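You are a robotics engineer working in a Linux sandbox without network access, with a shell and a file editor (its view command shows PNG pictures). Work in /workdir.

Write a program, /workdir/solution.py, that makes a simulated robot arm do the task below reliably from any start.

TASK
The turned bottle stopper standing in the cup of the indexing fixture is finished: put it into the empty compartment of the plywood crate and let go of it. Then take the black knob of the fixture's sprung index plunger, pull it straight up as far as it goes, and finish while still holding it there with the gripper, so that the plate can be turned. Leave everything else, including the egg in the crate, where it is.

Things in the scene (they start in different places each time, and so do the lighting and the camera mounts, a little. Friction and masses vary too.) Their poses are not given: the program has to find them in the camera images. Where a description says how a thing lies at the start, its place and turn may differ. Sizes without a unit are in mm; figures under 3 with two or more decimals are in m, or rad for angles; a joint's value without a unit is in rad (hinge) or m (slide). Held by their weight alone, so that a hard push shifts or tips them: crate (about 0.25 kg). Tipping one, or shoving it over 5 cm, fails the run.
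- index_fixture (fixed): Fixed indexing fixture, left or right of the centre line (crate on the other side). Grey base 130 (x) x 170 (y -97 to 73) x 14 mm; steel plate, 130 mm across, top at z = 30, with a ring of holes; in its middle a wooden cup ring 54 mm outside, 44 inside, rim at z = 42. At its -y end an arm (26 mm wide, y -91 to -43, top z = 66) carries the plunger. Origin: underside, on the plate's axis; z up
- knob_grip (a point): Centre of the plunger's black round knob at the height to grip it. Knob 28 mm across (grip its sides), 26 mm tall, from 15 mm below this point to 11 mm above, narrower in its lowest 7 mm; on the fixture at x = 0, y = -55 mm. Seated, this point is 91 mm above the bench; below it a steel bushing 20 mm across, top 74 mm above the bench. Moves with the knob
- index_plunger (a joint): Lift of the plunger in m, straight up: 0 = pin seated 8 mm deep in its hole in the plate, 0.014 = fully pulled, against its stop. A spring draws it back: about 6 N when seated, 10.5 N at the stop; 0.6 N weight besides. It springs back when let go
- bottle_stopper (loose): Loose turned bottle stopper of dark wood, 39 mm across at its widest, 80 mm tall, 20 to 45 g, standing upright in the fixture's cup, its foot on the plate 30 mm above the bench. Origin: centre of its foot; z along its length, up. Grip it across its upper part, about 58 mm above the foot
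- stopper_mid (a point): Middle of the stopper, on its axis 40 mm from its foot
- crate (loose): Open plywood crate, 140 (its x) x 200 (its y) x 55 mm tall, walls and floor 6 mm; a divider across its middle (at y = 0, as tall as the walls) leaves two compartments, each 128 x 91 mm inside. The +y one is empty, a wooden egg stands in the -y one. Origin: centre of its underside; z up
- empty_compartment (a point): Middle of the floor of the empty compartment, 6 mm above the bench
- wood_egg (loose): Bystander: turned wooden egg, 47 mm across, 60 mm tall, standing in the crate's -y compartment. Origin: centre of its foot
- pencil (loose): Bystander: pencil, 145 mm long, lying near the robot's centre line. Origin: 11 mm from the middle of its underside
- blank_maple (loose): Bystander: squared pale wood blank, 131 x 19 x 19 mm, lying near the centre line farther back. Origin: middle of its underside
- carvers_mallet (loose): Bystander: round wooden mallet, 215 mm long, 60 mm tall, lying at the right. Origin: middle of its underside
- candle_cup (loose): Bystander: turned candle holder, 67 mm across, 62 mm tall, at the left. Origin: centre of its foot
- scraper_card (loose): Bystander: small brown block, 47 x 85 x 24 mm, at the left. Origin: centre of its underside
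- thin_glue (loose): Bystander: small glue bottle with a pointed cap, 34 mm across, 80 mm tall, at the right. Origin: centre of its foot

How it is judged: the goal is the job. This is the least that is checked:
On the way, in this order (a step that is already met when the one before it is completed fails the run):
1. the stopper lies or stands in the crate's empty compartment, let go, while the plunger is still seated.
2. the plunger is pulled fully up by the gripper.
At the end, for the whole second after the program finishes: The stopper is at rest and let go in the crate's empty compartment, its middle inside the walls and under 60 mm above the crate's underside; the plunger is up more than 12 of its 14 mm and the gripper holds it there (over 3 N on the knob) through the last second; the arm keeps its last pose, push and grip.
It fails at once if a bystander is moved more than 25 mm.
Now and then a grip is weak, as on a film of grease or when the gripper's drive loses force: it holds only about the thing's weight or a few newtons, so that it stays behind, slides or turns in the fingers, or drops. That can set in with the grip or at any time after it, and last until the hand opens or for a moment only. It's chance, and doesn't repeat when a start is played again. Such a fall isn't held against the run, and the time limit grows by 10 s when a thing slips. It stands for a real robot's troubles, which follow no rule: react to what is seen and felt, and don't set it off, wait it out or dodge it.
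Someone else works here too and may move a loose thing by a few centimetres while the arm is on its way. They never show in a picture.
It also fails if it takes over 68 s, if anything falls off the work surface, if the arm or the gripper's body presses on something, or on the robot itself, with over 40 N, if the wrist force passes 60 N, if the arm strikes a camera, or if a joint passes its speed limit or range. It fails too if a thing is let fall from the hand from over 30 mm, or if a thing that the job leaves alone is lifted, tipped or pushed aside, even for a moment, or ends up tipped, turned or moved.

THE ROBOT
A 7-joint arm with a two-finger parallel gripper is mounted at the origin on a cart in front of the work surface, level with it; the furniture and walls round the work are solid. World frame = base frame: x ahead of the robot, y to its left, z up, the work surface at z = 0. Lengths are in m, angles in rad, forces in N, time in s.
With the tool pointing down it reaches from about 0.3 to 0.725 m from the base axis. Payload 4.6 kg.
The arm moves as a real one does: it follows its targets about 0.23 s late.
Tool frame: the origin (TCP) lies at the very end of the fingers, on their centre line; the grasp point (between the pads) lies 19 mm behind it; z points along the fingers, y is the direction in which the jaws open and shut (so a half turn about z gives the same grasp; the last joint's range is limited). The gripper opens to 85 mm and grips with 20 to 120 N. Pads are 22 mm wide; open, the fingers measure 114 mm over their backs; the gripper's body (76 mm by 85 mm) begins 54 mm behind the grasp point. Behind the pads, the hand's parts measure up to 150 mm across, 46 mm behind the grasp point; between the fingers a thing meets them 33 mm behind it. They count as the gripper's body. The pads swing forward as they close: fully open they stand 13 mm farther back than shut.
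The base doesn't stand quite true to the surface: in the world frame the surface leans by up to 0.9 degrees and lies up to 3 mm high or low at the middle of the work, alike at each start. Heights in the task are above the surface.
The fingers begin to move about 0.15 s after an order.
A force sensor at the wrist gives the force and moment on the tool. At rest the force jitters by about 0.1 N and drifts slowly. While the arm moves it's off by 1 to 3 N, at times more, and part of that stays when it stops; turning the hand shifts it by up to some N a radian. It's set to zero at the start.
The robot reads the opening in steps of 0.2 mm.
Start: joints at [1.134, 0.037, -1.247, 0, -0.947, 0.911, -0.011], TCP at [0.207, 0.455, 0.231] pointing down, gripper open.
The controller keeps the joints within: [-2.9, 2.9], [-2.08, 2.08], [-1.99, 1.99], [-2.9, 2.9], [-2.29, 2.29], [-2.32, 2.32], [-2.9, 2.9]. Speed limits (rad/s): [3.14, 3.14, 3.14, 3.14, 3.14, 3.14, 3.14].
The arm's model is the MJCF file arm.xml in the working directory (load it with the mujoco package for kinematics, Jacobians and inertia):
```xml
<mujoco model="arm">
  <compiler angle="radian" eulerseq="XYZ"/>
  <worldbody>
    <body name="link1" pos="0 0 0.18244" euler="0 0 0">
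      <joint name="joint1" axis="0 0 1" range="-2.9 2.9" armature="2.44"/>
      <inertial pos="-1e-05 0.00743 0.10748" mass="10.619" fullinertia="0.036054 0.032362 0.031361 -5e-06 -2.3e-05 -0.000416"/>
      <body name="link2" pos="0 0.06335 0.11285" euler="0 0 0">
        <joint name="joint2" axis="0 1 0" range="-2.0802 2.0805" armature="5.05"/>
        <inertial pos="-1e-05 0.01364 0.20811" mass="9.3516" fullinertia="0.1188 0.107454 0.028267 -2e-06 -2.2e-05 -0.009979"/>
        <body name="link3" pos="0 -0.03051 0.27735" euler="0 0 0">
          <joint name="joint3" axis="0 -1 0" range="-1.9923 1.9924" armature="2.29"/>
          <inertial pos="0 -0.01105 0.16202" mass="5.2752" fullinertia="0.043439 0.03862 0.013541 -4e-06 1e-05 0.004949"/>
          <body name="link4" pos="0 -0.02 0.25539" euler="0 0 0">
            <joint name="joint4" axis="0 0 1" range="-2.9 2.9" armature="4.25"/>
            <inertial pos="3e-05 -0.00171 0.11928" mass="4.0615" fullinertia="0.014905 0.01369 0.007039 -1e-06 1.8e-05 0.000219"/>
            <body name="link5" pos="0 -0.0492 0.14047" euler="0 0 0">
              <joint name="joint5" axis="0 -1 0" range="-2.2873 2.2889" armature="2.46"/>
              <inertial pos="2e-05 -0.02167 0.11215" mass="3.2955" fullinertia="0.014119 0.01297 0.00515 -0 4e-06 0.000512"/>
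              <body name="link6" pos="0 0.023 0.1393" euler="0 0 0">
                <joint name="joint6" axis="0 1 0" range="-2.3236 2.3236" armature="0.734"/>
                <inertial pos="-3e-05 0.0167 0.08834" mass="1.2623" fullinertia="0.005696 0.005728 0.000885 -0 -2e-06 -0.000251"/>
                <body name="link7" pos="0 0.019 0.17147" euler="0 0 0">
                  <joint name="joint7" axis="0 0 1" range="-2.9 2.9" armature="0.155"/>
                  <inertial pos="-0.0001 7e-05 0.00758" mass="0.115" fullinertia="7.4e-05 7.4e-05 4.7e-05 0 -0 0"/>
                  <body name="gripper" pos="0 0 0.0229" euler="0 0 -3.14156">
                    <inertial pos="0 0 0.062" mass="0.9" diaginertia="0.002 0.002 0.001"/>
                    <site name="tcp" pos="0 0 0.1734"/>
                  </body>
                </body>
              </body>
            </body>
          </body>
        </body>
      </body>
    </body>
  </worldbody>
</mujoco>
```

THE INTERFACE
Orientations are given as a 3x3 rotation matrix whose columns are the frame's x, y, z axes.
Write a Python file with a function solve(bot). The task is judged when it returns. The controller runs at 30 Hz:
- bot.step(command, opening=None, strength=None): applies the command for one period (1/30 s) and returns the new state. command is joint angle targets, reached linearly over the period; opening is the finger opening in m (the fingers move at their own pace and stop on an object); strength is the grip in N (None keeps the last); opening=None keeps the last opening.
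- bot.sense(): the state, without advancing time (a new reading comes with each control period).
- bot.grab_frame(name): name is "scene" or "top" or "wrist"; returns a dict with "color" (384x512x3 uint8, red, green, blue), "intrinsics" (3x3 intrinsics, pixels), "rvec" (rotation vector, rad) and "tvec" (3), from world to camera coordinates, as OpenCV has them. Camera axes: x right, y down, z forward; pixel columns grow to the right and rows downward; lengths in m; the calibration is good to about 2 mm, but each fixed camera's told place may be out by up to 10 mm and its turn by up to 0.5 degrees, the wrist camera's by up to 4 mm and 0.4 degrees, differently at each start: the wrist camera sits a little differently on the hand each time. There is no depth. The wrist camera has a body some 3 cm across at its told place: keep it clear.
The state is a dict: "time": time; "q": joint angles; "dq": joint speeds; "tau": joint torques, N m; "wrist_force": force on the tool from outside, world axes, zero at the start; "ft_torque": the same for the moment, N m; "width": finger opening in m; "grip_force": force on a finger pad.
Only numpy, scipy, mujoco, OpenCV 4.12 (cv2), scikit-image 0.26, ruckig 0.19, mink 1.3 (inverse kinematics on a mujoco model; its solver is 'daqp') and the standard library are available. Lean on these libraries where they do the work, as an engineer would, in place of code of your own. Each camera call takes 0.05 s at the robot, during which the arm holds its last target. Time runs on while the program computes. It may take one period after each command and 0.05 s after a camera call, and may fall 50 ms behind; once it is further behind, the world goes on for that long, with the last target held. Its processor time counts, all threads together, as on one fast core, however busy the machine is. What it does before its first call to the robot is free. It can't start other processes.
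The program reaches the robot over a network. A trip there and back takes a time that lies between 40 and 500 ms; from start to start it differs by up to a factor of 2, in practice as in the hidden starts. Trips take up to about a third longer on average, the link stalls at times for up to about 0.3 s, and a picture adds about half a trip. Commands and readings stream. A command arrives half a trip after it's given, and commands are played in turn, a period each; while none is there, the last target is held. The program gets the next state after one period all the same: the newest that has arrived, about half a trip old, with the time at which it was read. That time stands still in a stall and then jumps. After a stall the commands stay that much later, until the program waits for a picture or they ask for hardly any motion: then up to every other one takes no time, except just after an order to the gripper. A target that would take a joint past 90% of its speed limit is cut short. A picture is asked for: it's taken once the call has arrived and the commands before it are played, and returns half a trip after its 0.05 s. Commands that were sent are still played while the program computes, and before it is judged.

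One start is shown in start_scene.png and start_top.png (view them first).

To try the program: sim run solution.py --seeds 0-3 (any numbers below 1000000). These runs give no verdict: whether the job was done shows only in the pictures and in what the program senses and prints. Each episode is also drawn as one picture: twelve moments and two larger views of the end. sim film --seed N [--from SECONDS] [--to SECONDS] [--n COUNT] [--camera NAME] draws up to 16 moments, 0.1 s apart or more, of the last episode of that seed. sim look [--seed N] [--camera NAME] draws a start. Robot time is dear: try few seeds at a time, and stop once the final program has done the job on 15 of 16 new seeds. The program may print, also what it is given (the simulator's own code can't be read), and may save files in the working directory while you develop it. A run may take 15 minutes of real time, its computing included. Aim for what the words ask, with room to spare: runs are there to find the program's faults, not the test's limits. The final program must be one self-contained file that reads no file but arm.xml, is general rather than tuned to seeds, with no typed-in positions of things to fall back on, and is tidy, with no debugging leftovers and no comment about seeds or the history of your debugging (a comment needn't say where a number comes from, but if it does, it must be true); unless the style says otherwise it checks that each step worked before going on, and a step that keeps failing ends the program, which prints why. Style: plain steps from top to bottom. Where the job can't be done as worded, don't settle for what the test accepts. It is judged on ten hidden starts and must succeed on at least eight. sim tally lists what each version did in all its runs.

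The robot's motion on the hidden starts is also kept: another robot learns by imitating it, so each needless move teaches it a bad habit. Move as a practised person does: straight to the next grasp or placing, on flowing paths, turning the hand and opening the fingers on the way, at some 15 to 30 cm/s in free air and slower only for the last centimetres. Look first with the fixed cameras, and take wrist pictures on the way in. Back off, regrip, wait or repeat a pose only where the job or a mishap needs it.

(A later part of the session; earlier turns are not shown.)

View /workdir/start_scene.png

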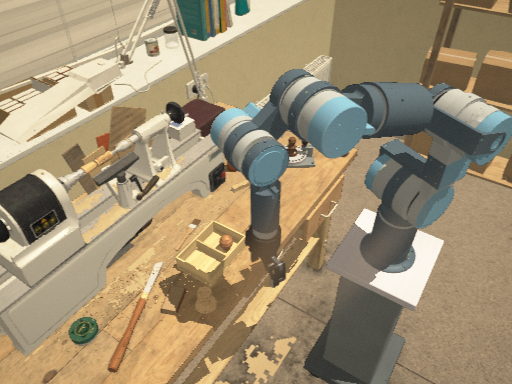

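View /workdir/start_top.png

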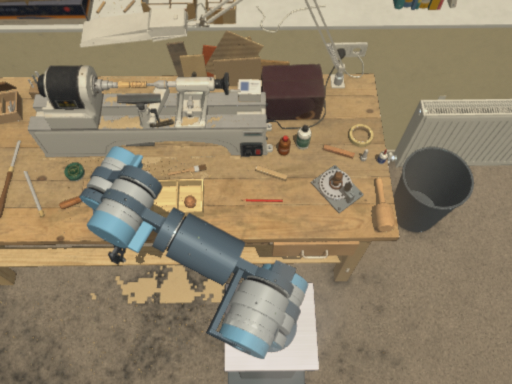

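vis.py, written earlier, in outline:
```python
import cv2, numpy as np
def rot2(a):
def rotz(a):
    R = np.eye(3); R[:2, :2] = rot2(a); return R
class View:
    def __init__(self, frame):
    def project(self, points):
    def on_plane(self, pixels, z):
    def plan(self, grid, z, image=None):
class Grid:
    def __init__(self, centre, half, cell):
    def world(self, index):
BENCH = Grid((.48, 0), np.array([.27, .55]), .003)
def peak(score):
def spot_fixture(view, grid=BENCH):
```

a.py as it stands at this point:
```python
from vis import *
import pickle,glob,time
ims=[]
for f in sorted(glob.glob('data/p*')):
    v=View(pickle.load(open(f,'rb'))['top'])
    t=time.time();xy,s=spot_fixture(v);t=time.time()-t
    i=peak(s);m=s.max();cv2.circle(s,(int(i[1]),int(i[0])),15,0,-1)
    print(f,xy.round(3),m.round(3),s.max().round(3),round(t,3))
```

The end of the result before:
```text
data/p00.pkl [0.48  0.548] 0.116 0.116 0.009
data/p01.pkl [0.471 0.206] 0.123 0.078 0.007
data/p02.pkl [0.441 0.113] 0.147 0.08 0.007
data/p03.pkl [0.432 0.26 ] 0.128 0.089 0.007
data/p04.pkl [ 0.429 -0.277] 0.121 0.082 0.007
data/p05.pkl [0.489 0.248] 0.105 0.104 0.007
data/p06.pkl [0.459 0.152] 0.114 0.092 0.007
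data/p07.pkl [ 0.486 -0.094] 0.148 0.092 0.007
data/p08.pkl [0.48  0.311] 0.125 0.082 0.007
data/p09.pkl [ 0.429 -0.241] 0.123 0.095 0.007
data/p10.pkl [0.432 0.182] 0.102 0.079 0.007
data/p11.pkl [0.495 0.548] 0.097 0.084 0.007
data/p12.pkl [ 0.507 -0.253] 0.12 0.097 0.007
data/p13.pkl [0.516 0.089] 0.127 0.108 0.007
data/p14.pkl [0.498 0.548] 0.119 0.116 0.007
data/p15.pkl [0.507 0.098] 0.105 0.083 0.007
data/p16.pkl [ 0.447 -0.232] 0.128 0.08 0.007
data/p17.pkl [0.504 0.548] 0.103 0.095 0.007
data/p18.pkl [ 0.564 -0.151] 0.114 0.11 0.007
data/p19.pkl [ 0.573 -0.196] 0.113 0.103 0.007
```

```bash
cd /workdir; cat > a.py <<'E'
from vis import *
import pickle,glob,time
grid=Grid((.48, 0), np.array([.27, .5]), .002)
for f in sorted(glob.glob('data/p*')):
  d=pickle.load(open(f,'rb'));out=[]
  for cam in('top','scene'):
    v=View(d[cam])
    t=time.time()
    plan=v.plan(grid,.03)
    g=np.log(plan.max(2).astype(np.float32)+10)
    g=np.clip(g-cv2.GaussianBlur(g,(0,0),2.5),-.2,.2)
    k=np.arange(-31,32)*grid.cell;X,Y=np.meshgrid(k,k,indexing='ij');r=np.hypot(X,Y);a=np.arctan2(Y,X)
    w=np.exp(-.5*((r-.055)/.0025)**2);w/=w.sum()
    s=np.hypot(cv2.filter2D(g,-1,w*np.cos(24*a)),cv2.filter2D(g,-1,w*np.sin(24*a)))
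    w2=np.exp(-.5*((r-.045)/.003)**2);w2/=w2.sum()
    steel=(cv2.cvtColor(plan,cv2.COLOR_RGB2HSV)[...,1]<60).astype(np.float32)
    s=s*cv2.filter2D(steel,-1,w2)
    t=time.time()-t
    i=peak(s);m=s.max();cv2.circle(s,(int(i[1]),int(i[0])),15,0,-1)
    out+=[grid.world(i).round(3),m.round(3),s.max().round(3),round(t,3)]
  print(f,*out)
E
python a.py
```

```text
data/p00.pkl [ 0.552 -0.184] 0.041 0.012 0.024 [0.352 0.224] 0.018 0.013 0.024
data/p01.pkl [0.47  0.208] 0.04 0.013 0.023 [0.452 0.214] 0.041 0.014 0.022
data/p02.pkl [0.442 0.114] 0.047 0.011 0.022 [0.448 0.126] 0.033 0.016 0.022
data/p03.pkl [0.432 0.26 ] 0.043 0.016 0.021 [0.442 0.264] 0.048 0.015 0.021
data/p04.pkl [ 0.428 -0.276] 0.046 0.014 0.02 [ 0.446 -0.276] 0.038 0.019 0.021
data/p05.pkl [0.488 0.246] 0.04 0.014 0.021 [0.466 0.264] 0.051 0.025 0.024
data/p06.pkl [0.458 0.154] 0.041 0.011 0.021 [0.468 0.16 ] 0.029 0.013 0.022
data/p07.pkl [ 0.486 -0.094] 0.049 0.011 0.021 [ 0.46 -0.09] 0.02 0.013 0.021
data/p08.pkl [0.482 0.312] 0.041 0.016 0.021 [0.494 0.312] 0.054 0.01 0.021
data/p09.pkl [ 0.43  -0.242] 0.045 0.011 0.019 [ 0.412 -0.228] 0.05 0.017 0.02
data/p10.pkl [0.432 0.184] 0.037 0.013 0.021 [0.432 0.186] 0.02 0.008 0.022
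data/p11.pkl [0.44  0.312] 0.035 0.015 0.021 [0.45  0.314] 0.06 0.027 0.021
data/p12.pkl [ 0.506 -0.254] 0.043 0.012 0.02 [0.346 0.22 ] 0.019 0.014 0.02
data/p13.pkl [0.516 0.09 ] 0.045 0.01 0.022 [0.498 0.084] 0.034 0.017 0.021
data/p14.pkl [ 0.576 -0.14 ] 0.04 0.01 0.022 [ 0.616 -0.5  ] 0.01 0.009 0.022
data/p15.pkl [0.506 0.098] 0.037 0.011 0.022 [0.528 0.102] 0.035 0.016 0.021
data/p16.pkl [ 0.448 -0.232] 0.046 0.012 0.022 [ 0.446 -0.196] 0.039 0.018 0.022
data/p17.pkl [0.488 0.232] 0.038 0.012 0.021 [0.478 0.23 ] 0.058 0.022 0.021
data/p18.pkl [ 0.564 -0.152] 0.034 0.011 0.021 [0.738 0.024] 0.012 0.01 0.021
data/p19.pkl [ 0.572 -0.198] 0.037 0.011 0.02 [0.75  0.008] 0.018 0.017 0.02
```

```bash
cd /workdir; python - <<'E'
s=open('vis.py').read()
s=s[:s.index('BENCH =')]+'''
BENCH = Grid((.48, 0), np.array([.27, .5]), .002)

def peak(score):
    return np.unravel_index(np.argmax(score), score.shape)

def log_bright(rgb):
    return np.log(rgb.max(2).astype(np.float32) + 10)

def sample(image, pixels):
    """Bilinear samples of an image at an (n, m, 2) array of pixels."""
    return cv2.remap(image, pixels.astype(np.float32), None, cv2.INTER_LINEAR, borderMode=cv2.BORDER_REPLICATE)

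def spot_fixture(view, grid=BENCH):
    plan = view.plan(grid, .030)
    shade = log_bright(plan)
    detail = np.clip(shade - cv2.GaussianBlur(shade, (0, 0), 2.5), -.2, .2)
    steel = (cv2.cvtColor(plan, cv2.COLOR_RGB2HSV)[..., 1] < 60).astype(np.float32)
    k = np.arange(-31, 32) * grid.cell
    z = k[:, None] + 1j * k
    def ring(radius):
        w = np.exp(-.5 * ((abs(z) - radius) / .0025) ** 2)
        return w / w.sum()
    wave = ring(.055) * np.exp(24j * np.angle(z))
    score = np.hypot(cv2.filter2D(detail, -1, wave.real), cv2.filter2D(detail, -1, wave.imag)) * cv2.filter2D(steel, -1, ring(.045))
    xy = grid.world(peak(score))
    yaws = np.radians(np.arange(-180, 180, 3))
    knobs = np.c_[xy + .055 * np.c_[np.sin(yaws), -np.cos(yaws)], np.full(len(yaws), .096)]
    smooth = cv2.GaussianBlur(view.rgb.max(2).astype(np.float32), (0, 0), 1.5)
    yaw = yaws[np.argmin(sample(smooth, view.project(knobs)[None]))]
    return score.max(), xy, yaw

def spot_crate(view, grid, yaws):
    plan = view.plan(grid, .055)
    shade = cv2.GaussianBlur(np.log(plan[..., 1].astype(np.float32) + 10), (0, 0), .7)
    hsv = cv2.cvtColor(plan, cv2.COLOR_RGB2HSV)
    wood = cv2.inRange(hsv, (5, 50, 40), (45, 255, 255)).astype(np.float32) / 255
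    gx = cv2.Sobel(shade, -1, 0, 1) * wood; gy = cv2.Sobel(shade, -1, 1, 0) * wood
    n = int(.125 / grid.cell)
    best = (0, None, None)
    for yaw in yaws:
        c, s = np.cos(yaw), np.sin(yaw)
        ax, ay = abs(c * gx + s * gy), abs(c * gy - s * gx)
        score = 1
        ex = np.minimum(np.maximum(ax - 1.5*ay, 0), .5); ey = np.minimum(np.maximum(ay - 1.5*ax, 0), .5)
        ex = cv2.dilate(ex, None); ey = cv2.dilate(ey, None)
        total = 0
        for edge, lines in ((ex, [((x, -.095), (x, .095)) for x in (-.067, .067)]), (ey, [((-.065, y), (.065, y)) for y in (-.097, 0, .097)])):
            edge = np.pad(edge, n)
            for a, b in lines:
                cells = np.rint(np.linspace(a, b, 12) @ rot2(yaw).T / grid.cell).astype(int) + n
                total = total + np.sqrt(sum(edge[i:i + grid.shape[0], j:j + grid.shape[1]] for i, j in cells) / 12)
        if total.max() > best[0]:
            best = (total.max(), grid.world(peak(total)), yaw)
    return best
'''
open('vis.py','w').write(s)
E
cat > a.py <<'E'
from vis import *
import pickle,glob,time
ims=[]
G=Grid((.5, 0), np.array([.2, .42]), .004)
for f in sorted(glob.glob('data/p*')):
    v=View(pickle.load(open(f,'rb'))['top'])
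    s,xy,yaw=spot_fixture(v)
    t=time.time();sc,c,cy=spot_crate(v,G,np.radians(np.arange(-90,90,5)));t=time.time()-t
    print(f,xy.round(3),np.degrees(yaw).round(),sc.round(2),c.round(3),np.degrees(cy).round(),round(t,3))
    im=cv2.resize(v.rgb,None,fx=2,fy=2)
    def poly(P,c,y,z): cv2.polylines(im,[np.int32(v.project(np.c_[np.array(P)@rot2(y).T+c,np.full(len(P),z)])*2+.5)],True,(0,0,255))
    poly([(-.07,-.1),(.07,-.1),(.07,.1),(-.07,.1)],c,cy,.055)
    poly([(-.065,-.097),(.065,-.097),(.065,.073),(-.065,.073)],xy,yaw,.014)
    ims.append(im[260:500,300:800])
cv2.imwrite('m.png',np.vstack([np.hstack(ims[i:i+4]) for i in range(0,20,4)])[...,::-1])
E
python a.py
```

View /workdir/m.png

```text
data/p00.pkl [ 0.552 -0.184] 24.0 3.41 [0.472 0.208] -5.0 0.043
data/p01.pkl [0.47  0.208] -39.0 3.47 [ 0.528 -0.216] 10.0 0.041
data/p02.pkl [0.442 0.114] 3.0 3.48 [ 0.464 -0.116] 10.0 0.043
data/p03.pkl [0.432 0.26 ] -15.0 3.18 [ 0.564 -0.248] -20.0 0.041
data/p04.pkl [ 0.428 -0.276] -21.0 3.33 [0.496 0.108] -5.0 0.042
data/p05.pkl [0.488 0.246] -33.0 3.5 [ 0.5   -0.148] -25.0 0.04
data/p06.pkl [0.458 0.154] -3.0 3.48 [ 0.584 -0.216] -10.0 0.042
data/p07.pkl [ 0.486 -0.094] -15.0 3.49 [0.52  0.148] 20.0 0.041
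data/p08.pkl [0.482 0.312] 6.0 3.48 [ 0.492 -0.284] -10.0 0.041
data/p09.pkl [ 0.43  -0.242] -9.0 3.18 [0.448 0.216] 25.0 0.041
data/p10.pkl [0.432 0.184] -27.0 3.45 [ 0.504 -0.272] 20.0 0.042
data/p11.pkl [0.44  0.312] -18.0 3.46 [ 0.468 -0.22 ] -20.0 0.041
data/p12.pkl [ 0.506 -0.254] -39.0 3.47 [0.476 0.168] -20.0 0.042
data/p13.pkl [0.516 0.09 ] -6.0 3.13 [ 0.556 -0.248] -25.0 0.04
data/p14.pkl [ 0.576 -0.14 ] 18.0 3.35 [0.428 0.136] 10.0 0.042
data/p15.pkl [0.506 0.098] -9.0 3.48 [ 0.416 -0.188] 5.0 0.043
data/p16.pkl [ 0.448 -0.232] -27.0 3.35 [0.456 0.2  ] 20.0 0.04
data/p17.pkl [0.488 0.232] -18.0 3.48 [ 0.504 -0.276] -10.0 0.04
data/p18.pkl [ 0.564 -0.152] -42.0 3.22 [0.412 0.132] 5.0 0.042
data/p19.pkl [ 0.572 -0.198] -51.0 3.2 [0.488 0.152] 5.0 0.04
```

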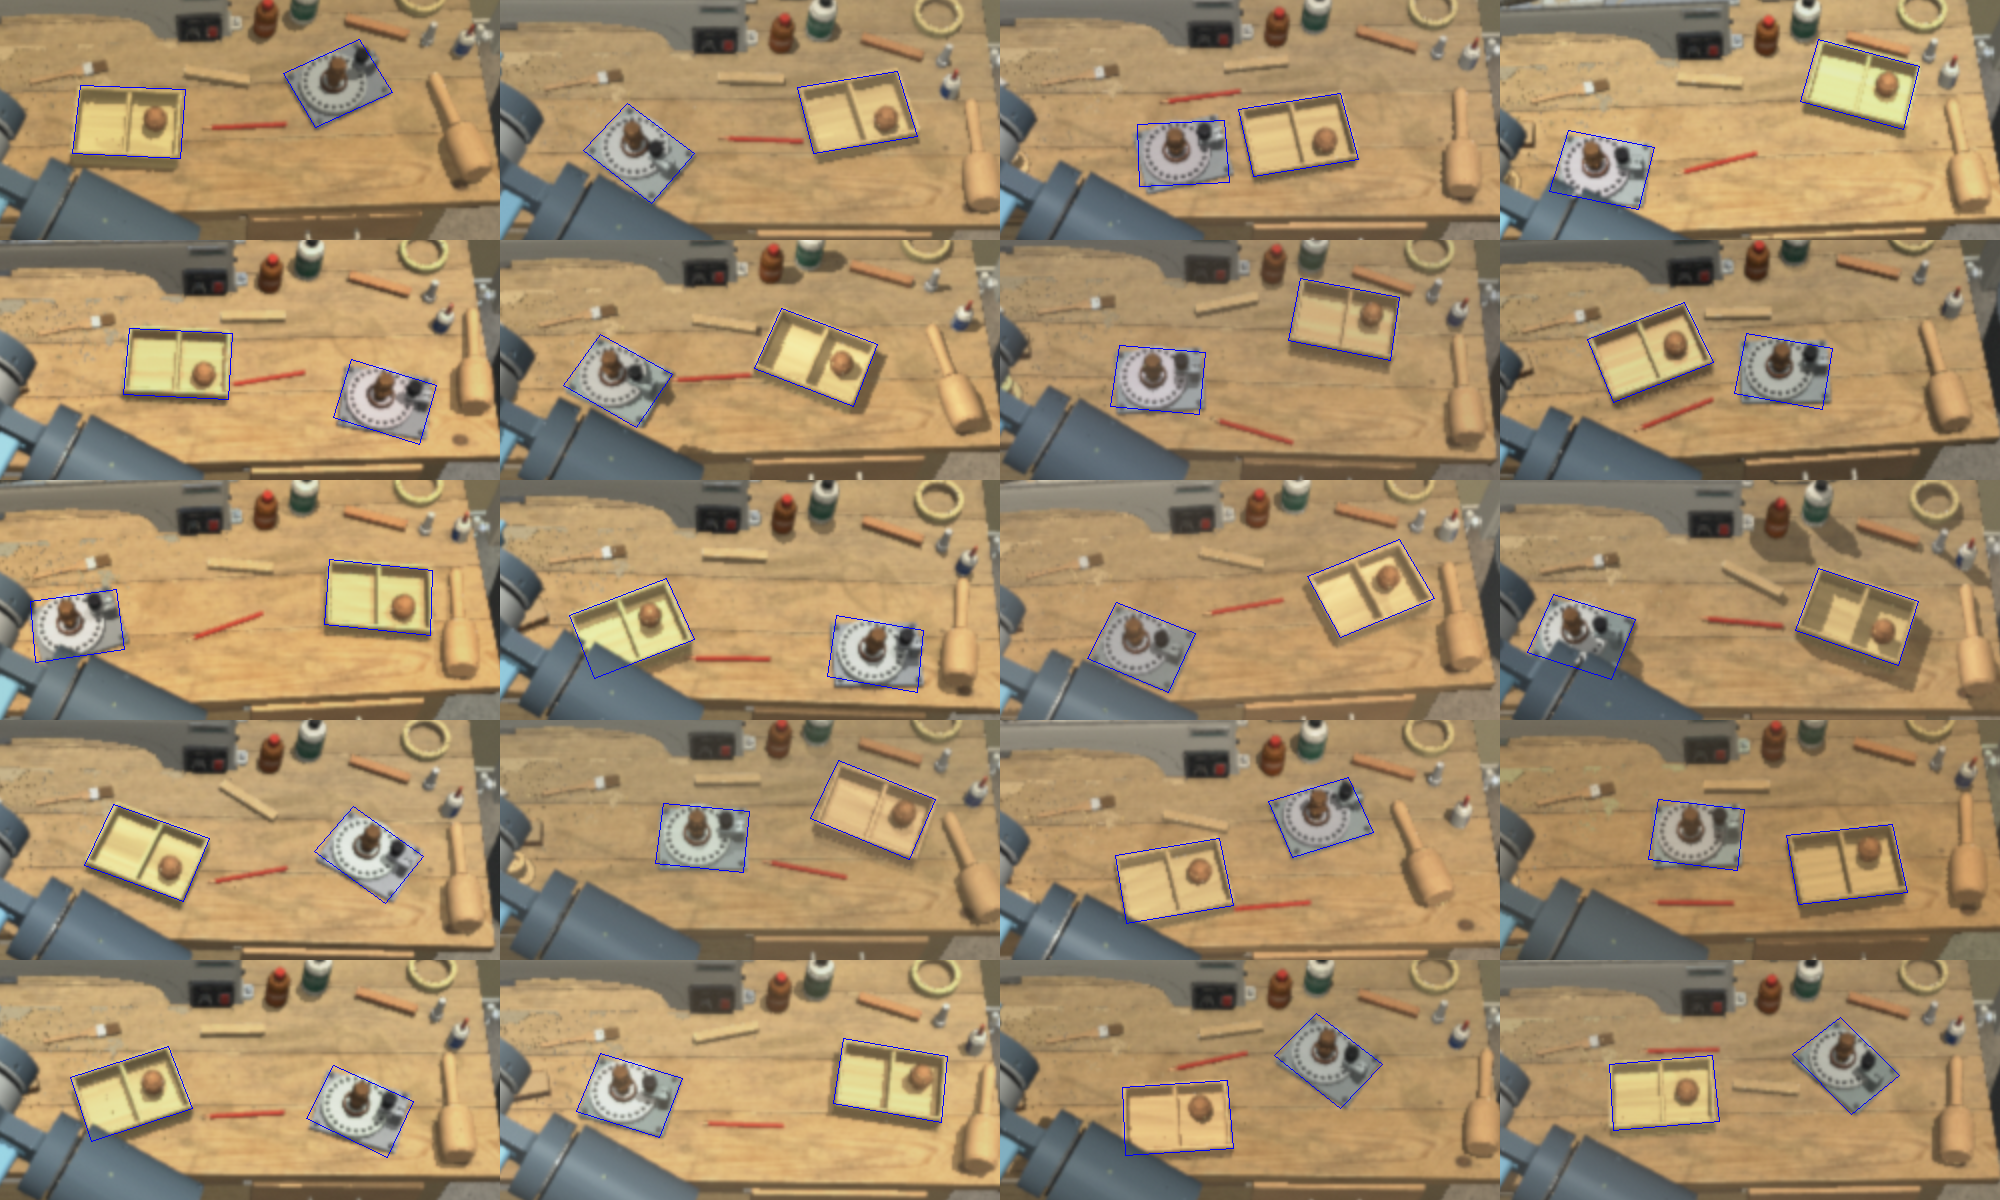

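```bash
cd /workdir; cat > a.py <<'E'
from vis import *
import pickle,glob,time
ims=[]
for f in sorted(glob.glob('data/p*'))[:8]:
    im=pickle.load(open(f,'rb'))['wrist']['color']
    im=((im/255.)**.6*255).astype(np.uint8)
    ims.append(cv2.resize(im[230:384,100:430],None,fx=3,fy=3,interpolation=cv2.INTER_CUBIC))
cv2.imwrite('m.png',np.vstack([np.hstack(ims[i:i+2]) for i in range(0,8,2)])[...,::-1])
E
python a.py
```

View /workdir/m.png

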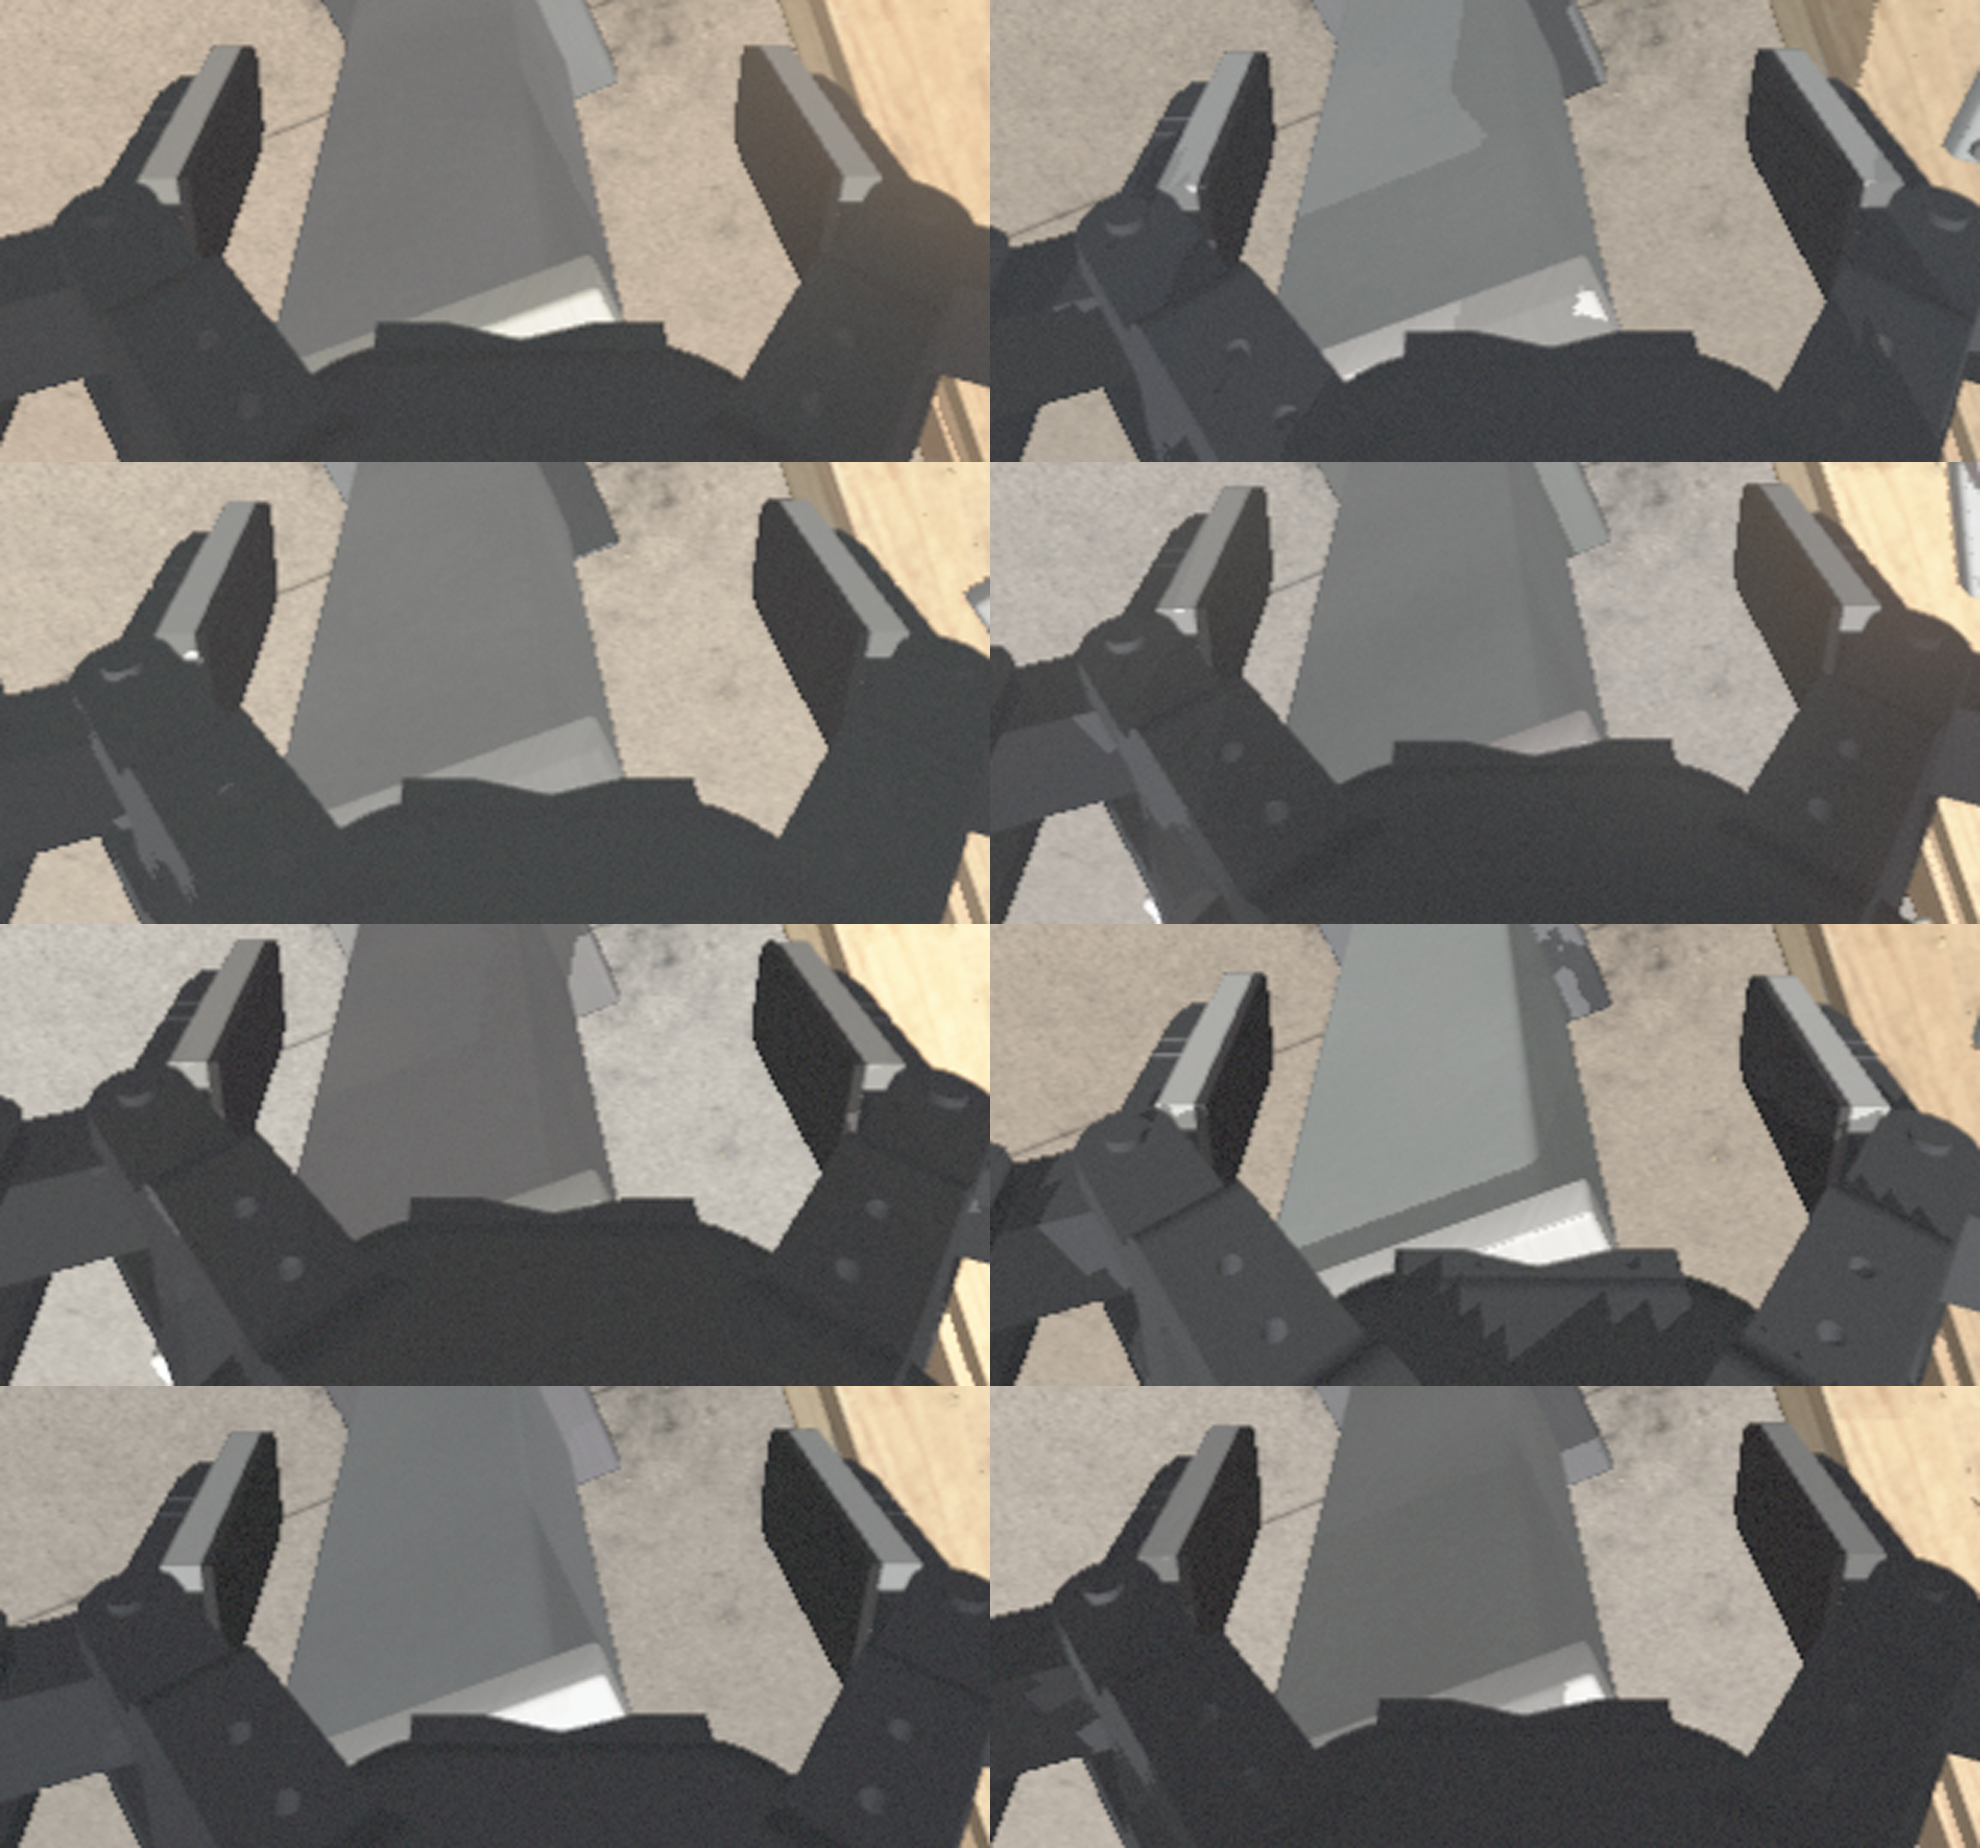

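```bash
cd /workdir; cat >> vis.py <<'E'

from scipy.optimize import least_squares

def edge_points(segments, spacing):
    """Points along (start, end) segments, and each point nudged along its segment."""
    points, ahead = [], []
    for a, b in np.asarray(segments, float):
        length = np.linalg.norm(b - a)
        n = max(int(length / spacing), 2)
        p = a + np.outer((np.arange(n) + .5) / n, b - a)
        points.append(p); ahead.append(p + (b - a) / length * 1e-3)
    return np.concatenate(points), np.concatenate(ahead)

def normals(px, px_ahead):
    t = px_ahead - px
    t /= np.linalg.norm(t, axis=1, keepdims=True)
    return np.c_[-t[:, 1], t[:, 0]]

def fit_edges(image, pixels_of, x, reaches, contrast, signed, prior):
    x0 = x = np.array(x, float)
    for reach in reaches:
        px, ahead = pixels_of(x)
        n = normals(px, ahead)
        steps = np.arange(-reach - 1, reach + 1.01, .5)
        profile = sample(image, px[:, None] + steps[:, None] * n[:, None])
        rise = profile[:, 2:] - profile[:, :-2]
        rise = rise if signed else abs(rise)
        steps = steps[1:-1]
        k = np.argmax(rise[:, 1:-1], 1) + 1
        rows = np.arange(len(k))
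        a, b, c = rise[rows, k - 1], rise[rows, k], rise[rows, k + 1]
        seen = (b > contrast) & (b >= a) & (b >= c) & np.all((px > 2) & (px < np.array(image.shape[1::-1]) - 3), 1)
        offset = steps[k] + .25 * (a - c) / np.minimum(a - 2 * b + c, -1e-6)
        found = px + offset[:, None] * n
        miss = lambda x: np.sum((pixels_of(x)[0] - found) * n, 1)[seen]
        x = least_squares(lambda x: np.r_[miss(x), (x - x0) / prior], x, loss="soft_l1" if reach > 3 else "cauchy", f_scale=.5, x_scale=prior, max_nfev=8).x
    return x, np.sum(abs(miss(x)) < 1) / len(px)
E
cat > a.py <<'E'
from vis import *
import pickle,glob,time,mujoco
np.set_printoptions(precision=2,suppress=True)
m=mujoco.MjModel.from_xml_path('arm.xml');D=mujoco.MjData(m)
ims=[];X=[]
for f in sorted(glob.glob('data/p*')):
    d=pickle.load(open(f,'rb'));v=View(d['wrist'])
    D.qpos[:]=d['s']['q'];mujoco.mj_kinematics(m,D)
    p=D.site_xpos[0];Rt=D.site_xmat[0].reshape(3,3)
    w=d['s']['width']/2
    segs=[]
    for s in(-1,1):
        c=np.array([(.011,s*w,-.045),(.011,s*w,-.014),(.009,s*w,-.013),(-.009,s*w,-.013),(-.011,s*w,-.014),(-.011,s*w,-.040)]).reshape(3,2,3)
        segs+=list(c if s<0 else c[:,::-1])
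    P,A=edge_points(segs,.002)
    fn=lambda x:(v.project(p+(P-x)@Rt.T),v.project(p+(A-x)@Rt.T))
    img=cv2.GaussianBlur(log_bright(v.rgb),(0,0),.8)
    t=time.time()
    x,q=fit_edges(-img,fn,np.zeros(3),(12,5,2),.05,True,np.full(3,.004))
    print(x*1e3,q,time.time()-t);X.append(x)
    im=((v.rgb/255.)**.6*255).astype(np.uint8)
    im=cv2.resize(im,None,fx=4,fy=4,interpolation=cv2.INTER_CUBIC)
    for u in fn(x)[0]: cv2.circle(im,tuple(np.int32(u*4+2)),1,(255,0,0),-1)
    ims.append(np.hstack([im[920:1360,560:840],im[920:1360,1340:1620]]))
print(np.mean(X,0)*1e3,np.std(X,0)*1e3)
cv2.imwrite('m.png',np.vstack([np.hstack(ims[i:i+3]) for i in range(0,6,3)])[...,::-1])
E
python a.py
```

View /workdir/m.png

```text
[-2.12  1.42  2.02] 0.6081081081081081 0.0074253082275390625
[-1.46 -2.46  2.45] 0.6081081081081081 0.006662130355834961
[-3.82 -1.34  2.86] 0.6081081081081081 0.006697177886962891
[-4.18 -1.3  -1.96] 0.6081081081081081 0.007304191589355469
[-5.92 -2.11 -0.4 ] 0.6351351351351351 0.006829738616943359
[-0.08 -1.8   1.07] 0.7162162162162162 0.006153583526611328
[-3.55 -2.41  4.18] 0.6081081081081081 0.006368875503540039
[-3.42 -0.13  2.37] 0.6351351351351351 0.006029844284057617
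[-2.09  0.03  2.35] 0.6891891891891891 0.00618743896484375
[-3.56 -2.74  2.31] 0.6216216216216216 0.006119966506958008
[-1.07  1.24 -0.5 ] 0.6756756756756757 0.005638599395751953
[ 0.36 -2.5   0.33] 0.6216216216216216 0.006410837173461914
[-4.84 -0.91  3.65] 0.5945945945945946 0.0058710575103759766
[-3.21 -3.29  2.94] 0.6351351351351351 0.006159305572509766
[-1.94 -2.11  1.98] 0.6081081081081081 0.006170749664306641
[-5.32 -0.68  3.73] 0.5945945945945946 0.006300687789916992
[-1.49 -0.62  3.41] 0.5945945945945946 0.006438016891479492
[-4.38  2.34  3.62] 0.5675675675675675 0.005892038345336914
[-1.2  -1.78  4.16] 0.6351351351351351 0.005920886993408203
[-2.02  0.69  1.22] 0.5945945945945946 0.005826234817504883
[-2.76 -1.02  2.09] [1.67 1.51 1.64]
```

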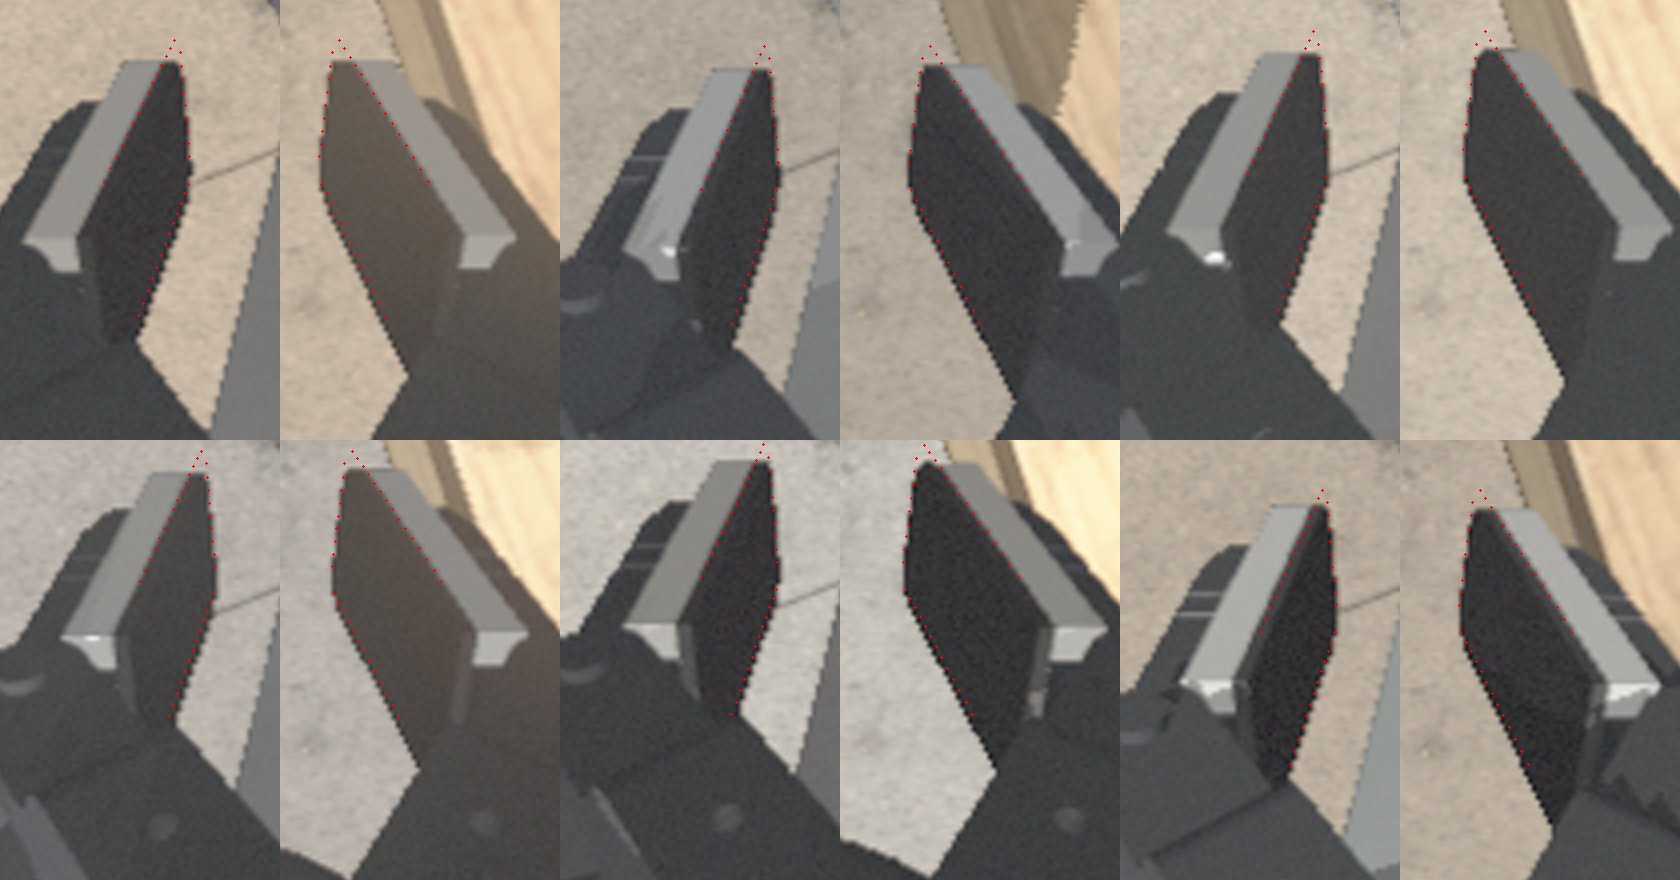

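```bash
cd /workdir; python - <<'E'
s=open('a.py').read()
s=s.replace("""c=np.array([(.011,s*w,-.045),(.011,s*w,-.014),(.009,s*w,-.013),(-.009,s*w,-.013),(-.011,s*w,-.014),(-.011,s*w,-.040)]).reshape(3,2,3)""",
"""c=np.array([(.011,w+T,-.045),(.011,w+T,-.016),(.011,w+.006,Z),(.011,w+.001,Z),(.008,w,Z),(-.008,w,Z),(-.011,w,-.017),(-.011,w,-.040)]).reshape(4,2,3)*[1,s,1]""").replace("ims=[];","import sys;T=float(sys.argv[1]);Z=float(sys.argv[2]);ims=[];").replace(".002)",".0012)").replace("print(x*1e3,q,time.time()-t);X.append(x)","X.append(np.r_[x,q/1e3])")
open('a.py','w').write(s)
E
for T in .001 .002 .0015; do for Z in -.012 -.014 -.013; do echo $T $Z; python a.py $T $Z; done; done
```

View /workdir/m.png

```text
.001 -.012
[-1.34 -1.06  2.99  0.93] [1.64 1.52 1.65 0.01]
.001 -.014
[-1.32 -1.06  1.01  0.92] [1.64 1.52 1.65 0.01]
.001 -.013
[-1.33 -1.06  2.    0.93] [1.64 1.52 1.65 0.01]
.002 -.012
[ 0.14 -1.2   3.36  0.76] [1.68 1.54 1.54 0.06]
.002 -.014
[ 0.13 -1.18  1.34  0.77] [1.67 1.54 1.54 0.06]
.002 -.013
[ 0.13 -1.19  2.36  0.76] [1.68 1.54 1.54 0.06]
.0015 -.012
[-0.7  -1.12  3.01  0.93] [1.66 1.53 1.62 0.01]
.0015 -.014
[-0.7  -1.11  1.02  0.93] [1.66 1.53 1.61 0.  ]
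.0015 -.013
[-0.7  -1.12  2.01  0.93] [1.65 1.53 1.62 0.01]
```

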